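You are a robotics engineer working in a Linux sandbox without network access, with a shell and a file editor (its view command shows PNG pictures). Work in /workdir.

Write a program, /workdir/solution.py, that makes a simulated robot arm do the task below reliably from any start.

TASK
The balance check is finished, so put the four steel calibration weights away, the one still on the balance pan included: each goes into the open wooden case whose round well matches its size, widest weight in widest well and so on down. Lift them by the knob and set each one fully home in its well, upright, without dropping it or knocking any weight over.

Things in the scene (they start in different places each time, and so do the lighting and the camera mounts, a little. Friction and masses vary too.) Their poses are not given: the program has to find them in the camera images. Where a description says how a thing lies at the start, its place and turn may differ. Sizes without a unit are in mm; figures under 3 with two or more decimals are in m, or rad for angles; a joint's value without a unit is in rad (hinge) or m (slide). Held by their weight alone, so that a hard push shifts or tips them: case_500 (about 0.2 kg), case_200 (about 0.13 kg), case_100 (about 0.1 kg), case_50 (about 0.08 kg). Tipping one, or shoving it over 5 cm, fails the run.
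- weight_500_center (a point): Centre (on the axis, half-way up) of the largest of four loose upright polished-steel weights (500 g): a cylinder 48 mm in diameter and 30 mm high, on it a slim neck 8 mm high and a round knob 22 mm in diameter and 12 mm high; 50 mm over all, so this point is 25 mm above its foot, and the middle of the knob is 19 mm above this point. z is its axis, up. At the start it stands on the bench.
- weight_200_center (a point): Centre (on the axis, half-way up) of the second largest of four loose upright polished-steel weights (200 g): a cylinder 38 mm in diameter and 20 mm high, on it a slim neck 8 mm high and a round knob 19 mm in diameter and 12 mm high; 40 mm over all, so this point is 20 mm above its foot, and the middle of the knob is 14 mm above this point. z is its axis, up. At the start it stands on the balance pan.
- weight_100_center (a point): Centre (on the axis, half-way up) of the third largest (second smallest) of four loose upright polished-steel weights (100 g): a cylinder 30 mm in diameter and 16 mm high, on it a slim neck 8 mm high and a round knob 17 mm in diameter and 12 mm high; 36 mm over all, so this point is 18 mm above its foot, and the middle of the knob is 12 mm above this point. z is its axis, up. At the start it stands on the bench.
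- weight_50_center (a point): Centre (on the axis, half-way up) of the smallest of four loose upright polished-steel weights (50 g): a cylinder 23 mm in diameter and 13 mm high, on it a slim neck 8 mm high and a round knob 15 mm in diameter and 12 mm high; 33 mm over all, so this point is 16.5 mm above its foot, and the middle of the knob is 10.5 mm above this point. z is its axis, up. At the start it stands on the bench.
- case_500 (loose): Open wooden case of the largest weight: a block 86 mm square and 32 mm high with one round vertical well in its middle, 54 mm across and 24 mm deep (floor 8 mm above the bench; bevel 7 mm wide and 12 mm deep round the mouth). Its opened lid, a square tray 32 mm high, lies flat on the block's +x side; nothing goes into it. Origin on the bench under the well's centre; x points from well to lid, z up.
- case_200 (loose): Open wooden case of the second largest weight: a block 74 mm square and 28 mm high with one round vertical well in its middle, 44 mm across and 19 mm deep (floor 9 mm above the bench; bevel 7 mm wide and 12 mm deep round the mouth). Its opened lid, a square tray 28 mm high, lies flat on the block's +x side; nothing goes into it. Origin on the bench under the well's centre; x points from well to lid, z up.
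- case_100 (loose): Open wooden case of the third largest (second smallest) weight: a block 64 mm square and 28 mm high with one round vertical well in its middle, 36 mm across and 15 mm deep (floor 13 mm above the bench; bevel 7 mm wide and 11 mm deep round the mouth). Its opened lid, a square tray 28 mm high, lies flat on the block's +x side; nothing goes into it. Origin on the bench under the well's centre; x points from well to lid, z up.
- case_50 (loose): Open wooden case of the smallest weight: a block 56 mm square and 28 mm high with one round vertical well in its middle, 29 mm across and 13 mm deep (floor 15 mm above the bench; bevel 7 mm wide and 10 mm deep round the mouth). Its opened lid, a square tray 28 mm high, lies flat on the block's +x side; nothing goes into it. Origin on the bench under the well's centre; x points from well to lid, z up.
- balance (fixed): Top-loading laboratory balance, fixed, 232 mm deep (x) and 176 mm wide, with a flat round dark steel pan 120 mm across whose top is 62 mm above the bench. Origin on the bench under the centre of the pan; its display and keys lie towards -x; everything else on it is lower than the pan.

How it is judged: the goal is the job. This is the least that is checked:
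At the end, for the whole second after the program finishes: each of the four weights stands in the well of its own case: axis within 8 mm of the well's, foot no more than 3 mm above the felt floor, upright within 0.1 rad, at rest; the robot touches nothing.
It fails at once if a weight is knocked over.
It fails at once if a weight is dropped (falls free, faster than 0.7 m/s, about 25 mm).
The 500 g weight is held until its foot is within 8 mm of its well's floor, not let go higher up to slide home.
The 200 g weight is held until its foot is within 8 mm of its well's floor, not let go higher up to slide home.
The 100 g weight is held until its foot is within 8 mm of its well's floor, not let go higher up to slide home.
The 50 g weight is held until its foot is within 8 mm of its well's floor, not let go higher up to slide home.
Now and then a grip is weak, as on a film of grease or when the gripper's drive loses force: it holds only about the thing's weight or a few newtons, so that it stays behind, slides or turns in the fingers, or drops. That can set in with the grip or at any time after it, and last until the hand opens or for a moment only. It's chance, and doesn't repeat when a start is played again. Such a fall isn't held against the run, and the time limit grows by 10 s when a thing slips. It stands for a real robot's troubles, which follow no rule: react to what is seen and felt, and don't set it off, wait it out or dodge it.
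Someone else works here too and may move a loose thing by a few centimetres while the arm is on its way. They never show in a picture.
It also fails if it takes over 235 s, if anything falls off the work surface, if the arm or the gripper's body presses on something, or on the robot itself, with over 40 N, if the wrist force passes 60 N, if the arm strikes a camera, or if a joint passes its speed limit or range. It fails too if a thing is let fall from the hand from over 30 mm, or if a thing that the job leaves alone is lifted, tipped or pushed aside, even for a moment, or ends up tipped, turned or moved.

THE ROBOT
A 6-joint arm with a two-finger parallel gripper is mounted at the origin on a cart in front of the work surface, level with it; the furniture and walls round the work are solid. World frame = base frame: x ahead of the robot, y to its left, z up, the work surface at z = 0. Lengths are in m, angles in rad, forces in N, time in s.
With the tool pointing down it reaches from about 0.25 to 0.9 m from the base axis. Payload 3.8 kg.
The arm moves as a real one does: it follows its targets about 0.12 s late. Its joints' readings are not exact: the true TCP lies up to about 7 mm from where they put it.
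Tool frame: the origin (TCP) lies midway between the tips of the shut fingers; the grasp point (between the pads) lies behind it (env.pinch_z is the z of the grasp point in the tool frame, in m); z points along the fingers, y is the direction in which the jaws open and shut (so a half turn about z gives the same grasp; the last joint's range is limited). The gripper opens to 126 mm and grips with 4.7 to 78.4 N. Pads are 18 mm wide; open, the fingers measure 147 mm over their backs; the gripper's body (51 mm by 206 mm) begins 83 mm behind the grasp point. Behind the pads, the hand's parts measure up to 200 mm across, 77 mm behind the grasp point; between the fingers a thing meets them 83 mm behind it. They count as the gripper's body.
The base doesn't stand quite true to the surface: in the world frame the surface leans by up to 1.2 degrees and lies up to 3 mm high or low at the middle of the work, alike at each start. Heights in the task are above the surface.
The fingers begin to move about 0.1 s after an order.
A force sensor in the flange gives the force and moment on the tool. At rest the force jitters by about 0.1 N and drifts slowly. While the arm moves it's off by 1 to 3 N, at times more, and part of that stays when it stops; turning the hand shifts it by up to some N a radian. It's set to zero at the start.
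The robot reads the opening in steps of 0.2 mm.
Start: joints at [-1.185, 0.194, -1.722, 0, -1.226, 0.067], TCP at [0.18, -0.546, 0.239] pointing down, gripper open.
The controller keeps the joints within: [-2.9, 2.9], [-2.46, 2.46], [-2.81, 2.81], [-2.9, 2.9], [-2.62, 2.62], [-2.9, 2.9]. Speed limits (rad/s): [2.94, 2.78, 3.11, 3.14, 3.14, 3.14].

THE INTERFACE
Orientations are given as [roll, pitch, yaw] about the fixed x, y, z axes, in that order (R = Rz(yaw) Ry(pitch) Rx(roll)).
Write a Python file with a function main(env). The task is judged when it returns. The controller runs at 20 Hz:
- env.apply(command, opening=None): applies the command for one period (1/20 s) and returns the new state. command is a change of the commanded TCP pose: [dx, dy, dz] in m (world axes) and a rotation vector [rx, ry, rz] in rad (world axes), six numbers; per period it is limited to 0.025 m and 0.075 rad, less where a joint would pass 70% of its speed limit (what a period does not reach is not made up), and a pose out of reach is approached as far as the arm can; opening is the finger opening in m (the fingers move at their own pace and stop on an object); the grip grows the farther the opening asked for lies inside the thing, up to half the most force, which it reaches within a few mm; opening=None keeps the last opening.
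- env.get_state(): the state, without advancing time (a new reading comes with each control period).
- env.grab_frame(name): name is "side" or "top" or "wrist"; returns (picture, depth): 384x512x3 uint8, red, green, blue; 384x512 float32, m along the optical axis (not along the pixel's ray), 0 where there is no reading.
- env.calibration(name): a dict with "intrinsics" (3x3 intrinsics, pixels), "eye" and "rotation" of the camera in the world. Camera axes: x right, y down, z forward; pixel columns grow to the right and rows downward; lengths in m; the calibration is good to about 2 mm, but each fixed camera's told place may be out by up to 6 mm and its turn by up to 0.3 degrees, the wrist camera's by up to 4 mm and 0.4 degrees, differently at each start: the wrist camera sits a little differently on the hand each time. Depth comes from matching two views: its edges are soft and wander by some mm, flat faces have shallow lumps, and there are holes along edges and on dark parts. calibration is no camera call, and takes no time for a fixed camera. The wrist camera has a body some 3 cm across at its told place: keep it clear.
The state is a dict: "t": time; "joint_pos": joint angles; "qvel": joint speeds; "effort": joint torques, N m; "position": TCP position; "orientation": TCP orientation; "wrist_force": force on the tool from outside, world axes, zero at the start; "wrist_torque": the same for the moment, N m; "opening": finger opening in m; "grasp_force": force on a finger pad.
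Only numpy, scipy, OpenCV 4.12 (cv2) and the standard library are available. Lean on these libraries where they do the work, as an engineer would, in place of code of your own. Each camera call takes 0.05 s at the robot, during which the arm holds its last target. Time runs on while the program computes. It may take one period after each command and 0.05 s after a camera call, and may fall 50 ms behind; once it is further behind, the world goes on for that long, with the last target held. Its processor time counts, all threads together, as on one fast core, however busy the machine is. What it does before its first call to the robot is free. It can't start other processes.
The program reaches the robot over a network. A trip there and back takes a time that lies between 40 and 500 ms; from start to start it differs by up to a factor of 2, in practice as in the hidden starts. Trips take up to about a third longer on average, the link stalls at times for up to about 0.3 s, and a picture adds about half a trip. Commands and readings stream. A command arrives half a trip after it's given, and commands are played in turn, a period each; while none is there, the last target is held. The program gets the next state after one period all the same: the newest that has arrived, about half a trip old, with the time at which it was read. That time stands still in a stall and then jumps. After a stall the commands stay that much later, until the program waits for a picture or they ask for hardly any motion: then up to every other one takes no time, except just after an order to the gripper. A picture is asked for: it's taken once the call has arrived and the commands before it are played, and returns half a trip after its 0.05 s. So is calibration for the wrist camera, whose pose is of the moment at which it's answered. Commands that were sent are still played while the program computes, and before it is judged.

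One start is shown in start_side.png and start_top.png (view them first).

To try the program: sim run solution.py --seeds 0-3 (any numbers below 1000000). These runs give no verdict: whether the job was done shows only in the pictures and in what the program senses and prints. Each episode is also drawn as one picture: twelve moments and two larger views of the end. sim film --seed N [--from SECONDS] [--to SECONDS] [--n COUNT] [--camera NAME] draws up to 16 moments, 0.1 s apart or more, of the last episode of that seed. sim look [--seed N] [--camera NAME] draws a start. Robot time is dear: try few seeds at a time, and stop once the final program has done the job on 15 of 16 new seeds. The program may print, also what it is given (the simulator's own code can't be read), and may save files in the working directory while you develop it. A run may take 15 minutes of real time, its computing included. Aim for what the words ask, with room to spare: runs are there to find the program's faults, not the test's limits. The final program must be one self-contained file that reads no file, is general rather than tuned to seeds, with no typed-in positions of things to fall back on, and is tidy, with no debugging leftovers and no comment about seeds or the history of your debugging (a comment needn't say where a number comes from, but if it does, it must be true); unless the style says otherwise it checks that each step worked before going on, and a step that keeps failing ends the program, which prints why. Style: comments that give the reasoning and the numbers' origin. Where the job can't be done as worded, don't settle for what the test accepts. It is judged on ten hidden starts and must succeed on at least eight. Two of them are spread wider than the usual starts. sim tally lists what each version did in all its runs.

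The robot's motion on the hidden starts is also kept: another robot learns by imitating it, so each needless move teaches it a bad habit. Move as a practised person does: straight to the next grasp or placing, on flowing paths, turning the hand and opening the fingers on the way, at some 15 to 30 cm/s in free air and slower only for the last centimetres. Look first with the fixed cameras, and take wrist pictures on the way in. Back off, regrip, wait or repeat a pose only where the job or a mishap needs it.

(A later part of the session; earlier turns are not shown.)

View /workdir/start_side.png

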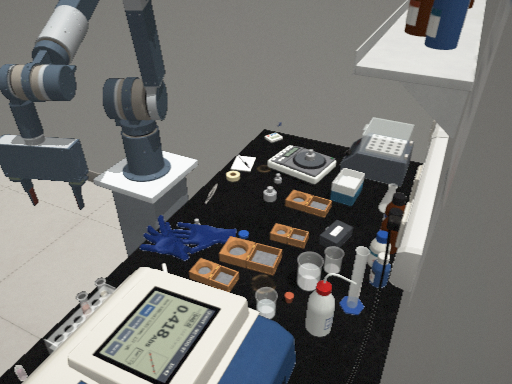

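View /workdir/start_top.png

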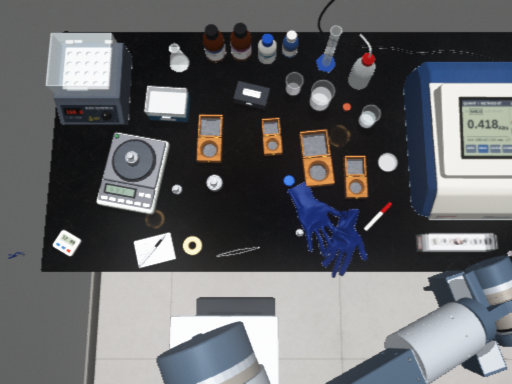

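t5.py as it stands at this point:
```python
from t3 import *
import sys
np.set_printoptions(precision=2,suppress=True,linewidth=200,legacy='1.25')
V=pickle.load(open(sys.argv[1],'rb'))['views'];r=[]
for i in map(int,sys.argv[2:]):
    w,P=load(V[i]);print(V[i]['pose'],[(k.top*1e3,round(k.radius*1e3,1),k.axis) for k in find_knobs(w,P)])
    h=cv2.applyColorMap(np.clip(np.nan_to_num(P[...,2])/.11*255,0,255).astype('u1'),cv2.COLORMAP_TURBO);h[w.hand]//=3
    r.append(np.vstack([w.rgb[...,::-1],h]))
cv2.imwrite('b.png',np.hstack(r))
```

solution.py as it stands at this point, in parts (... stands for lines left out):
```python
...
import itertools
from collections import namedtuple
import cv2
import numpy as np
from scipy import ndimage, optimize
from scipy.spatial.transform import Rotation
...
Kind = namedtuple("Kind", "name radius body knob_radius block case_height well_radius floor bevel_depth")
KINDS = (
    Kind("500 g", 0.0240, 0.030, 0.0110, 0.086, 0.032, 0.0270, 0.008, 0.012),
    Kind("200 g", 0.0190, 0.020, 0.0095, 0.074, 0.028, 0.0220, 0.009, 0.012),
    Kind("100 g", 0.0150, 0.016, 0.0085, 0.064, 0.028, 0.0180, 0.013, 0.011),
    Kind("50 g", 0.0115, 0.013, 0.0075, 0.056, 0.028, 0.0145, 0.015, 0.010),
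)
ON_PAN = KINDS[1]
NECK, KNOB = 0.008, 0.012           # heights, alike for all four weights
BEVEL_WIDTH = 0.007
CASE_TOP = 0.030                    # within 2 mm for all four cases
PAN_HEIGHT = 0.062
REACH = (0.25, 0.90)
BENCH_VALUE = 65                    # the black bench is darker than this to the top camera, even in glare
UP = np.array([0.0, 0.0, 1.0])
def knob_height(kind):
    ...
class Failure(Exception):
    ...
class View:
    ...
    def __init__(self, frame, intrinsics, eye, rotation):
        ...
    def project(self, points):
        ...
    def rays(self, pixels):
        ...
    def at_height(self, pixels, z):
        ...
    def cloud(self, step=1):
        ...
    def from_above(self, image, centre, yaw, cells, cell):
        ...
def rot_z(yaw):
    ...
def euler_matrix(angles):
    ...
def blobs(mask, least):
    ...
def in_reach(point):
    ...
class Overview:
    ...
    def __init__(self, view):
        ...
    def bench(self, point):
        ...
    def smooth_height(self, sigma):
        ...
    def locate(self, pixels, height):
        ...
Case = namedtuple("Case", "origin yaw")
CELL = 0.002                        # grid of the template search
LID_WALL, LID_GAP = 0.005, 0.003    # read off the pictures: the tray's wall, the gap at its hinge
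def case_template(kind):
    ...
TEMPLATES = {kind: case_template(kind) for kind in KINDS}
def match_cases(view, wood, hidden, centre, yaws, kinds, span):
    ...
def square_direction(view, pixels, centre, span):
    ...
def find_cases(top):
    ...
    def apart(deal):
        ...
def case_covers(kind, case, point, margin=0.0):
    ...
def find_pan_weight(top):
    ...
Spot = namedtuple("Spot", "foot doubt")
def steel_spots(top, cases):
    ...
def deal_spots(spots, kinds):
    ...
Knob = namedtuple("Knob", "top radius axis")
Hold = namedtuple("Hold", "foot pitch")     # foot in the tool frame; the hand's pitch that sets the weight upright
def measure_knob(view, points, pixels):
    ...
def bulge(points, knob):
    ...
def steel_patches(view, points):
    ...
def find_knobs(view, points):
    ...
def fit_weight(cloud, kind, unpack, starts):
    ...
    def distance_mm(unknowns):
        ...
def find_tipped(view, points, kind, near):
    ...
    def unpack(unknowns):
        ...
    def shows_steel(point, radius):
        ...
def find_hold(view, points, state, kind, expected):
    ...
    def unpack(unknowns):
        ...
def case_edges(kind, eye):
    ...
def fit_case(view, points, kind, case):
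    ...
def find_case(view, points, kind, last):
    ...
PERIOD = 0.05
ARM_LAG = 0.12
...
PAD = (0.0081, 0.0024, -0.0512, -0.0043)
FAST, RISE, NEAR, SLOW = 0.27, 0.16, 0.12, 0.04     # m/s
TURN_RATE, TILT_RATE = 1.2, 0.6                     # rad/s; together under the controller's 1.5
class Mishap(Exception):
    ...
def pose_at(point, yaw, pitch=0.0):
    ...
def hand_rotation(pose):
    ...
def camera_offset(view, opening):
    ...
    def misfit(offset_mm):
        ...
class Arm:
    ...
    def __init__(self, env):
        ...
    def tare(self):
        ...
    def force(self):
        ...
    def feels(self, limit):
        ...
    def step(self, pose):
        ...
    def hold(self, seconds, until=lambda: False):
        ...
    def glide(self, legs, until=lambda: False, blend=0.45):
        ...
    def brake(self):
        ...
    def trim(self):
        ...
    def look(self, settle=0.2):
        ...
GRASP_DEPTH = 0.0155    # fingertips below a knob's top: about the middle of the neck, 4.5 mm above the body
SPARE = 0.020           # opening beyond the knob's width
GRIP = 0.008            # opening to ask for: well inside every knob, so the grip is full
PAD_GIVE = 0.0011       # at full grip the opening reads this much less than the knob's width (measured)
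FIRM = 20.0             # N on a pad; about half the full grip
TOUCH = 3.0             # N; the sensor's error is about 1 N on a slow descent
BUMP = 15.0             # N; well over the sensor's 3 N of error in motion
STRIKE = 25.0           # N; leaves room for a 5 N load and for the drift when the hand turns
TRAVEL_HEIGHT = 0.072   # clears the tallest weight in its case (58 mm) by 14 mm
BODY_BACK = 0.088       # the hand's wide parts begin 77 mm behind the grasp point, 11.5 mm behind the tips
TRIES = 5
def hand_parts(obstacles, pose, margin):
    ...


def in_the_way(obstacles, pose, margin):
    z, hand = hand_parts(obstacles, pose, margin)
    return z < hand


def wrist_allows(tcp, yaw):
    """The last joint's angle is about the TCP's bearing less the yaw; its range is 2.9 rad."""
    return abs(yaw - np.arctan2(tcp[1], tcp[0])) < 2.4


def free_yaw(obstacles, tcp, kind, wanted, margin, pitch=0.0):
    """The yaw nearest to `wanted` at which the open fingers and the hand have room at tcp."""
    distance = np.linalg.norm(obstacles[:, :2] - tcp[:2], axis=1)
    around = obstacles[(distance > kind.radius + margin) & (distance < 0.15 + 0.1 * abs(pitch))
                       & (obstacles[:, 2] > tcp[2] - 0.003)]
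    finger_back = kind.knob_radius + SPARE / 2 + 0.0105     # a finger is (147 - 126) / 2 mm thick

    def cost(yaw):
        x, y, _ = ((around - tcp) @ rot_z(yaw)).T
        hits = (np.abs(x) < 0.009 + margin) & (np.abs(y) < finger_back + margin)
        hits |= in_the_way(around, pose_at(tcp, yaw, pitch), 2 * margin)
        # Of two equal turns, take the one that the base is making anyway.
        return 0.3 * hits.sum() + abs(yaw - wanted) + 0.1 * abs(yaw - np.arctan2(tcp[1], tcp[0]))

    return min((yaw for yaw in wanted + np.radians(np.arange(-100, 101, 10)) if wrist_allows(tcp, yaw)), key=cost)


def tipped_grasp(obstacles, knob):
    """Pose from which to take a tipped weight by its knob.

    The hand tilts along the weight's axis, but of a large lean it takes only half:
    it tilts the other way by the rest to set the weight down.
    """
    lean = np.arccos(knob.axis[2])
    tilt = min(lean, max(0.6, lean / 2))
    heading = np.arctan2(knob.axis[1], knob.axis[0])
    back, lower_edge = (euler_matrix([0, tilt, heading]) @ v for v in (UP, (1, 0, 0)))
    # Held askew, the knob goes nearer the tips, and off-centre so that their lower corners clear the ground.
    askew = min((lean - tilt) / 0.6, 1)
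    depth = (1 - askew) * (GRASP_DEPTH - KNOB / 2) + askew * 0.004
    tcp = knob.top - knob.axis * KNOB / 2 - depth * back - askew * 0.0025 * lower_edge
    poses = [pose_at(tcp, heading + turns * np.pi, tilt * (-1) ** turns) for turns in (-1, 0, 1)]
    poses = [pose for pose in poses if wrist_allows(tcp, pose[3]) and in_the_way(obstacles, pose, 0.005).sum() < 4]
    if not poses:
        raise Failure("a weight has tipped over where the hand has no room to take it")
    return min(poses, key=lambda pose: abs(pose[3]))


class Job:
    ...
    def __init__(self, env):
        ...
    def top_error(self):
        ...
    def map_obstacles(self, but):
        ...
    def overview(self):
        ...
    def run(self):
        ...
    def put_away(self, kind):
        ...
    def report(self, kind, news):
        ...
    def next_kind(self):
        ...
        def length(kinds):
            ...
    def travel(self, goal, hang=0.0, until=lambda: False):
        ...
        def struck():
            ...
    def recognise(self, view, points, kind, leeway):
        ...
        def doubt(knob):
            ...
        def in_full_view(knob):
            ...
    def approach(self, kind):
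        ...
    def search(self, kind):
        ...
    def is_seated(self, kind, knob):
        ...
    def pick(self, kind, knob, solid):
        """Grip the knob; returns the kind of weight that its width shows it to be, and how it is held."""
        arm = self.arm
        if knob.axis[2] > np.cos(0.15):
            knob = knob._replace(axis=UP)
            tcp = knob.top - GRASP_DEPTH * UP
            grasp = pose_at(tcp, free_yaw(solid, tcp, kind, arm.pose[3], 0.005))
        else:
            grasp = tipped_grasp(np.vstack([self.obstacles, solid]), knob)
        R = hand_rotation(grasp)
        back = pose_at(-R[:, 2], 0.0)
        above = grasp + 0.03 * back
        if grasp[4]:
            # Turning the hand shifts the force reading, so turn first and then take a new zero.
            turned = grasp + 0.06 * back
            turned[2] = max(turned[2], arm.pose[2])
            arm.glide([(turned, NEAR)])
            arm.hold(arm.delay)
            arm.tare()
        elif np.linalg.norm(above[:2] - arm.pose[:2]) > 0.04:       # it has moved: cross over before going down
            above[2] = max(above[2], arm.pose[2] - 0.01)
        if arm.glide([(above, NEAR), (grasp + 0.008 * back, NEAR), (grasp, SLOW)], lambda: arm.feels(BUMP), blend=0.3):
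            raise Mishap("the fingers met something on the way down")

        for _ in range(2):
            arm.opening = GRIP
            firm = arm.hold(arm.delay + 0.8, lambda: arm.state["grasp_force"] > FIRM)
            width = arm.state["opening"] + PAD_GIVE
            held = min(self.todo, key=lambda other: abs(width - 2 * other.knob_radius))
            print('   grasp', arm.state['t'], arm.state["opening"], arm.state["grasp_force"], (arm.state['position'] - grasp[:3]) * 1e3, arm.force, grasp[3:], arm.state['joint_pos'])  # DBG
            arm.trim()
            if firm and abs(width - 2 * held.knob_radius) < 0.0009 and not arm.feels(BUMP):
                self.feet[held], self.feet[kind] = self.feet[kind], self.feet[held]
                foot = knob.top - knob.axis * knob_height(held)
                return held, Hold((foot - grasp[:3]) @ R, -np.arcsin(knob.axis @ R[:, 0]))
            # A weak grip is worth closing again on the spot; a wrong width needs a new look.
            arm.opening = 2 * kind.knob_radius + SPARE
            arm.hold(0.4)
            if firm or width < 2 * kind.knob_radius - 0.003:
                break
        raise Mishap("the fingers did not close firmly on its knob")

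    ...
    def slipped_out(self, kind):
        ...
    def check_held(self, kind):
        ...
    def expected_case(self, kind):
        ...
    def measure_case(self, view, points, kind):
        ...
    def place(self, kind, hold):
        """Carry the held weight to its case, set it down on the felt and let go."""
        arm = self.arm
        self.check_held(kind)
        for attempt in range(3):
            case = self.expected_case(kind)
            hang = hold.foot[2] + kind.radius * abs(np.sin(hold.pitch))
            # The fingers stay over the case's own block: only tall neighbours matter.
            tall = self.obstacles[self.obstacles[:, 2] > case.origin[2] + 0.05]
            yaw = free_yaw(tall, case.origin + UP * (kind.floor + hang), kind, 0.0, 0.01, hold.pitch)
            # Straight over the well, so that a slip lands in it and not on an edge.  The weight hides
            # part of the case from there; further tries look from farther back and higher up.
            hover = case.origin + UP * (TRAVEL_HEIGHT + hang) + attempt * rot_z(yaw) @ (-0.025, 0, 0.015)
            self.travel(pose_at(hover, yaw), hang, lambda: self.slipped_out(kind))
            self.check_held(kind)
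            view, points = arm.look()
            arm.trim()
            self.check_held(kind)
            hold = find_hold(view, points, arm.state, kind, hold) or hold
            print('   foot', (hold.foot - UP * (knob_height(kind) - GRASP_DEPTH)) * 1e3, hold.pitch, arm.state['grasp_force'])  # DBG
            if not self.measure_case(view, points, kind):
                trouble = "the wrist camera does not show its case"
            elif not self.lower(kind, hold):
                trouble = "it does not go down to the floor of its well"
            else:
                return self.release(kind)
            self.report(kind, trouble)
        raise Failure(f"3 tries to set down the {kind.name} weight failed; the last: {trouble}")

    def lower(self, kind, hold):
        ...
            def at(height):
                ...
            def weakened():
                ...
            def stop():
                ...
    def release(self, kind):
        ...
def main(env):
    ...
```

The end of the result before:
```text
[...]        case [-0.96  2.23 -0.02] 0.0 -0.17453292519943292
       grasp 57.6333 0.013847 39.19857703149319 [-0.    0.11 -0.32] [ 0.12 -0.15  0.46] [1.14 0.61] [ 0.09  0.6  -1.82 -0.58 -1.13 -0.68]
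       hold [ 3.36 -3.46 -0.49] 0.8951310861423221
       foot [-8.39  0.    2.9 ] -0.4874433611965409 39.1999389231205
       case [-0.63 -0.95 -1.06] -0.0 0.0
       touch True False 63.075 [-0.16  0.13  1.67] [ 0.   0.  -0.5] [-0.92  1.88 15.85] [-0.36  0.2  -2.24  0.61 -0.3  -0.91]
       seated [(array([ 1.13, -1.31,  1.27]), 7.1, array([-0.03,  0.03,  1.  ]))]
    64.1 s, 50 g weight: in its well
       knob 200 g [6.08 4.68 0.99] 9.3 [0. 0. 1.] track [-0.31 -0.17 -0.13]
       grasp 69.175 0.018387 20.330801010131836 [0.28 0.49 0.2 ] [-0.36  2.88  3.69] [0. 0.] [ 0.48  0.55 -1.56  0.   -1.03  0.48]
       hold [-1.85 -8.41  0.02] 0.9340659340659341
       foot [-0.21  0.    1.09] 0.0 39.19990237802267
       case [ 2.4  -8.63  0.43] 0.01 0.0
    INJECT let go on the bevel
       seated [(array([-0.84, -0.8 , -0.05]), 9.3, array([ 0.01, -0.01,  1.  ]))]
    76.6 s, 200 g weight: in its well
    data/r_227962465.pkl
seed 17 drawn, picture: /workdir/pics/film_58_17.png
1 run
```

```bash
cd /workdir; python3 - <<'E'
s=open('solution.py').read()
def rep(a,b):
    global s
    assert s.count(a)==1,(a,s.count(a));s=s.replace(a,b)
rep('''def wrist_allows(tcp, yaw):
    """The last joint's angle is about the TCP's bearing less the yaw; its range is 2.9 rad."""
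    return abs(yaw - np.arctan2(tcp[1], tcp[0])) < 2.4
''','''def bearing(point):
    return np.arctan2(point[1], point[0])


def wrist_allows(pose):
    """The last joint (range 2.9 rad) stands at the TCP's bearing less the yaw; a tilt can add to that."""
    return abs(bearing(pose) - pose[3]) < min(2.4, 2.85 - 1.3 * abs(pose[4]))
''')
rep("abs(yaw - np.arctan2(tcp[1], tcp[0]))","abs(yaw - bearing(tcp))")
rep("""    return min((yaw for yaw in wanted + np.radians(np.arange(-100, 101, 10)) if wrist_allows(tcp, yaw)), key=cost)""","""    yaws = wanted + np.radians(np.arange(-100, 101, 10))
    return min((yaw for yaw in yaws if wrist_allows(pose_at(tcp, yaw, pitch))), key=cost)""")
rep("wrist_allows(tcp, pose[3])","wrist_allows(pose)")
rep("heading = np.arctan2(knob.axis[1], knob.axis[0])","heading = bearing(knob.axis)")
rep("""            arm.tare()
        elif""","""            arm.tare()
            if np.abs(euler_matrix(arm.state["orientation"]) - R).max() > 0.06:
                raise Failure(f"the {kind.name} weight has tipped over in a direction that the wrist cannot follow")
        elif""")
rep("""            yaw = free_yaw(tall, case.origin + UP * (kind.floor + hang), kind, 0.0, 0.01, hold.pitch)
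""","""            # A hand that leant far back towards the base would line up with the forearm, where the
            # wrist is singular, so then it is turned to lean sideways.
            sideways = bearing(case.origin) + np.copysign(np.pi / 2, arm.pose[3] - bearing(case.origin))
            yaw = free_yaw(tall, case.origin + UP * (kind.floor + hang), kind,
                           sideways if hold.pitch < -0.35 else 0.0, 0.01, hold.pitch)
""")
open('solution.py','w').write(s)
E
sed 's/int(_r.uniform(LO(d),42+d\/.27\*20))/int(_r.uniform(7,15)+d\/.27*20)/' inj.txt > inj2.txt
cat solution.py rec.txt inj2.txt > devinj.py; sim run devinj.py --seeds 18-20 | grep -v "fit\|foot\| case \["
```

```text
seed 18: ran (38.83 s, 0.73 s of it while the program computed)
  peaks (forces smoothed over 0.04 s; joint_speed as a share of its limit): {'wrist_N': 15.14, 'joint_speed': 0.62}; upsets: ['weight_500 was moved 35 mm at 5.0 s']
  printed:
       knob 200 g [-1.56  0.76  7.41] 9.6 [0. 0. 1.] track [0. 0. 0.]
       grasp 8.675 0.017932999999999998 39.200746938586235 [0.5  0.45 0.45] [ 1.02  0.36 -0.41] [0. 0.] [ 0.53  0.52 -1.61  0.   -1.01  0.53]
    INJECT 200 g 30 of 40
    11.3 s, 200 g weight: it slipped out of the fingers
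       tipped 3022 0.8888888888888888 [770.84 148.61  99.36] [ 0. -0.  1.]
       tipped 3393 0.946360153256705 [727.24  45.91  40.79] [ 0.92 -0.21  0.33]
       tipped 2655 0.7669172932330827 [566.2   48.97  51.44] [-0.02  0.01  1.  ]
       knob 200 g [ 51.56 -28.67 -23.97] 9.5 [ 0.92 -0.21  0.33] track [0.17 0.49 0.79]
       grasp 17.1083 0.017706 39.18054409325123 [0.38 0.11 0.03] [ 0.33 -0.23  0.51] [-0.23  0.62] [ 0.04  1.18 -0.7   0.16 -1.86  0.27]
       hold [ 2.48 -1.54 -0.54] 0.9230769230769231
       touch True False 23.025 [ 0.62 -0.53  0.84] [ 0.   0.  -0.5] [-1.02  0.16 13.09] [ 0.36  0.79 -1.44 -0.51 -1.21  2.28]
       seated [(array([ 0.9 ,  0.51, -0.03]), 9.3, array([0.01, 0.01, 1.  ]))]
    24.0 s, 200 g weight: in its well
       knob 500 g [34.1  11.63  9.36] 10.7 [0. 0. 1.] track [-1.21 -0.13 -1.64]
       grasp 28.9417 0.020884 39.200571589171886 [ 0.44  0.1  -0.33] [-0.34  0.59  1.3 ] [0. 0.] [ 0.15  0.41 -1.9   0.   -0.83  0.14]
    INJECT 500 g 25 of 36
    31.6 s, 500 g weight: it slipped out of the fingers
       tipped 4596 0.56640625 [ 548.65 -156.12   49.93] [-0.55  0.75  0.37]
       tipped 992 0.47129909365558914 [529.34 -38.19   5.57] [-0.41  0.85 -0.33]
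       tipped 347 0.7204610951008645 [ 455.04 -146.52   16.48] [ 0.16 -0.98  0.12]
       tipped 2696 0.9037037037037037 [ 575.73 -211.68   31.03] [ 0.22 -0.94 -0.25]
       tipped 645 0.47058823529411764 [528.9  -39.35  15.53] [-0.61  0.73 -0.31]
    35.0 s, 500 g weight: it was not where it was expected
       tipped 5409 0.9496124031007752 [ 572.79 -212.93   29.28] [ 0.18 -0.96 -0.23]
       knob 500 g [-2.94 -1.24 -1.75] 11.0 [ 0.18 -0.96 -0.23] track [ 0.34 -0.13  0.13]
    Stopped: a weight has tipped over where the hand has no room to take it
    data/r_228023381.pkl
seed 19: ran (25.17 s, 0.71 s of it while the program computed)
  peaks (forces smoothed over 0.04 s; joint_speed as a share of its limit): {'wrist_N': 6.44, 'joint_speed': 0.2}
  printed:
       knob 500 g [ 0.83 -8.23  2.  ] 10.8 [0. 0. 1.] track [0. 0. 0.]
       grasp 6.5167 0.021110999999999998 39.20789200812578 [0.64 0.2  0.21] [-0.98  0.66 -0.37] [0. 0.] [-0.48  0.19 -2.19  0.   -0.75 -0.48]
    INJECT 500 g 19 of 32
    9.1 s, 500 g weight: it slipped out of the fingers
       tipped 1824 0.2988505747126437 [ 388.16 -424.52    0.98] [-0.91 -0.01  0.41]
       tipped 262 0.4961832061068702 [ 401.14 -332.94  -17.36] [-0.34 -0.56 -0.76]
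    14.5 s, 500 g weight: it was not where it was expected
       tipped 228 0.8245614035087719 [ 507.58 -380.28   16.46] [-0.77  0.61 -0.2 ]
       tipped 5314 0.7637795275590551 [ 411.07 -420.32   24.74] [0.   0.01 1.  ]
       tipped 5198 0.7153846153846154 [ 487.6  -374.3    24.54] [-0.01  0.01  1.  ]
       tipped 1511 0.36507936507936506 [ 393.17 -291.92    9.46] [-0.45  0.72  0.53]
       tipped 2290 0.4392156862745098 [ 367.37 -284.61   23.22] [-0.    0.03  1.  ]
       tipped 2975 0.33948339483394835 [ 416.77 -405.18   17.62] [0.15 0.52 0.84]
       tipped 3036 0.6758893280632411 [ 486.68 -375.18   24.32] [-0.01  0.01  1.  ]
       tipped 945 0.3873015873015873 [ 393.58 -296.55   10.86] [-0.55  0.6   0.57]
       tipped 1441 0.22837370242214533 [ 396.58 -311.81   13.02] [ 0.51 -0.68  0.53]
       tipped 1527 0.36470588235294116 [ 552.67 -251.34   14.95] [-0.78  0.09  0.62]
    Stopped: the 500 g weight is nowhere to be seen standing
    data/r_228008619.pkl
seed 20: ran (74.69 s, 0.54 s of it while the program computed)
  peaks (forces smoothed over 0.04 s; joint_speed as a share of its limit): {'wrist_N': 50.8, 'joint_speed': 0.7}; upsets: ['weight_500 was moved 26 mm at 3.2 s']
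  printed:
       knob 100 g [ 7.69  4.98 -6.19] 7.6 [0. 0. 1.] track [0. 0. 0.]
       grasp 5.7333 0.015889999999999998 39.21193432062864 [1.21 0.36 0.41] [ 0.01  0.59 -0.83] [0. 0.] [-0.26  0.22 -2.2   0.   -0.72 -0.26]
    INJECT 100 g 33 of 44
    8.0 s, 100 g weight: it slipped out of the fingers
       tipped 337 0.827893175074184 [588.47  -7.94  27.83] [-0.66  0.48 -0.58]
    14.6 s, 100 g weight: it was not where it was expected
       knob 100 g [10.55 10.09 -4.61] 8.1 [-0.04  0.01  1.  ] track [-0.16 -0.28  0.3 ]
       grasp 20.4 0.015889999999999998 39.21098459511995 [0.55 0.34 0.24] [-0.09  0.31 -0.99] [0. 0.] [ 0.05  0.47 -1.83  0.   -0.83  0.05]
       hold [-2.2  -9.22  0.  ] 0.9128919860627178
       touch True False 24.3833 [-0.3   0.57  1.61] [ 0.   0.  -0.5] [-1.04 -0.89 14.5 ] [ 0.15  0.68 -1.47  0.   -0.99  0.15]
       seated [(array([0.26, 0.75, 1.1 ]), 8.5, array([ 0.03, -0.02,  1.  ]))]
    25.1 s, 100 g weight: in its well
       knob 200 g [ 7.27 10.8  -3.61] 8.7 [0. 0. 1.] track [ 0.13 -0.08 -0.09]
       grasp 29.2333 0.017932999999999998 39.20809116214514 [0.4  0.44 0.31] [-0.31  0.3  -0.51] [0. 0.] [ 0.51  0.48 -1.67  0.   -0.99  0.51]
    INJECT 200 g 54 of 63
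    32.8 s, 200 g weight: it slipped out of the fingers
       knob 200 g [  8.22 -16.06 -27.42] 9.4 [0.03 0.03 1.  ] track [-0.72  0.28 -0.22]
    34.2 s, 200 g weight: in its well
       knob 50 g [ 8.61 11.12 -4.98] 6.9 [0. 0. 1.] track [ 0.19 -0.59 -0.32]
       grasp 38.3 0.013847 39.29703466594219 [0.56 0.32 0.18] [ 0.19  1.47 -0.16] [0. 0.] [ 0.19  0.3  -2.1   0.   -0.74  0.19]
    INJECT 50 g 30 of 35
    40.8 s, 50 g weight: it slipped out of the fingers
       tipped 1395 0.921146953405018 [ 639.6  -123.28   34.62] [ 0.59 -0.79  0.17]
       tipped 1042 0.6781609195402298 [ 602.18 -164.72   59.8 ] [0.5  0.62 0.6 ]
       knob 50 g [ 19.91 -23.83 -38.72] 7.5 [ 0.59 -0.79  0.17] track [-0.75 -0.38 -0.08]
       grasp 45.9083 0.034957999999999996 20.352262613068888 [-1.65  0.1   1.84] [ 3.82 -4.65 39.78] [-0.92  0.7 ] [-0.32  0.98 -1.1   0.38 -1.67  0.52]
    46.3 s, 50 g weight: the fingers did not close firmly on its knob
       tipped 1834 0.9465648854961832 [ 642.98 -131.23   35.11] [ 0.63 -0.75  0.2 ]
       tipped 1150 0.6493055555555556 [ 596.95 -196.26   25.97] [-0.75 -0.62 -0.24]
       tipped 919 0.6579804560260586 [ 591.54 -206.07   45.54] [-0.29 -0.52  0.8 ]
       knob 50 g [ 3.38 -7.95  0.48] 7.5 [ 0.63 -0.75  0.2 ] track [0.19 0.19 1.06]
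       grasp 52.5833 0.013165999999999999 45.776234104009745 [ 0.16 -0.1   2.13] [-0.35 -1.19 12.67] [-0.87  0.69] [-0.32  0.99 -1.07  0.34 -1.68  0.48]
       hold [ 1.9   1.12 -0.69] 0.8326996197718631
       touch True False 58.0167 [ 0.05 -0.52 -0.42] [ 0.   0.  -0.5] [-0.32 -0.41  3.05] [ 0.2   0.71 -1.67 -0.7  -1.17  2.37]
       seated [(array([ 0.92,  2.1 , -0.96]), 7.1, array([ 0.07, -0.02,  1.  ]))]
    58.8 s, 50 g weight: in its well
       knob 500 g [-14.67  20.68  -7.5 ] 10.5 [0. 0. 1.] track [ 1.31  3.8  -1.44]
       grasp 63.1167 0.021110999999999998 39.20827869325876 [ 1.89  3.82 -1.74] [-0.25  0.84 -2.07] [0. 0.] [-0.23  0.48 -1.8  -0.02 -0.83 -0.15]
    INJECT 500 g 33 of 40
    64.1 s, 500 g weight: it slipped out of the fingers
       knob 500 g [-3.27  1.73  1.91] 10.5 [-0.02 -0.    1.  ] track [ 1.53  3.6  -0.61]
       grasp 66.9583 0.021110999999999998 39.23696491867304 [ 2.09  3.15 -1.23] [ 0.55  1.46 -1.27] [0. 0.] [-0.23  0.47 -1.81 -0.02 -0.83 -0.15]
       hold [ -2.79 -10.84  -0.01] 0.9368029739776952
       touch True False 71.5583 [0.89 2.43 0.48] [ 0.   0.  -0.5] [-1.54  2.63 14.64] [-0.68  0.48 -1.77 -0.   -0.86 -0.62]
       seated [(array([1.05, 2.65, 0.23]), 10.8, array([ 0.01, -0.01,  1.  ]))]
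    72.3 s, 500 g weight: in its well
    data/r_228057770.pkl
seed 18 drawn, picture: /workdir/pics/film_61_18.png
seed 19 drawn, picture: /workdir/pics/film_61_19.png
seed 20 drawn, picture: /workdir/pics/film_61_20.png
3 run
```

```bash
cd /workdir; python3 t5.py data/r_228008619.pkl 1 2 3 >/dev/null; cp b.png c.png; python3 t5.py data/r_228023381.pkl -1 >/dev/null; python3 -c "
import cv2,numpy as np
cv2.imwrite('a.png',np.hstack([cv2.imread('c.png'),cv2.imread('b.png')]))"
```

View /workdir/a.png

View /workdir/pics/film_61_19.png

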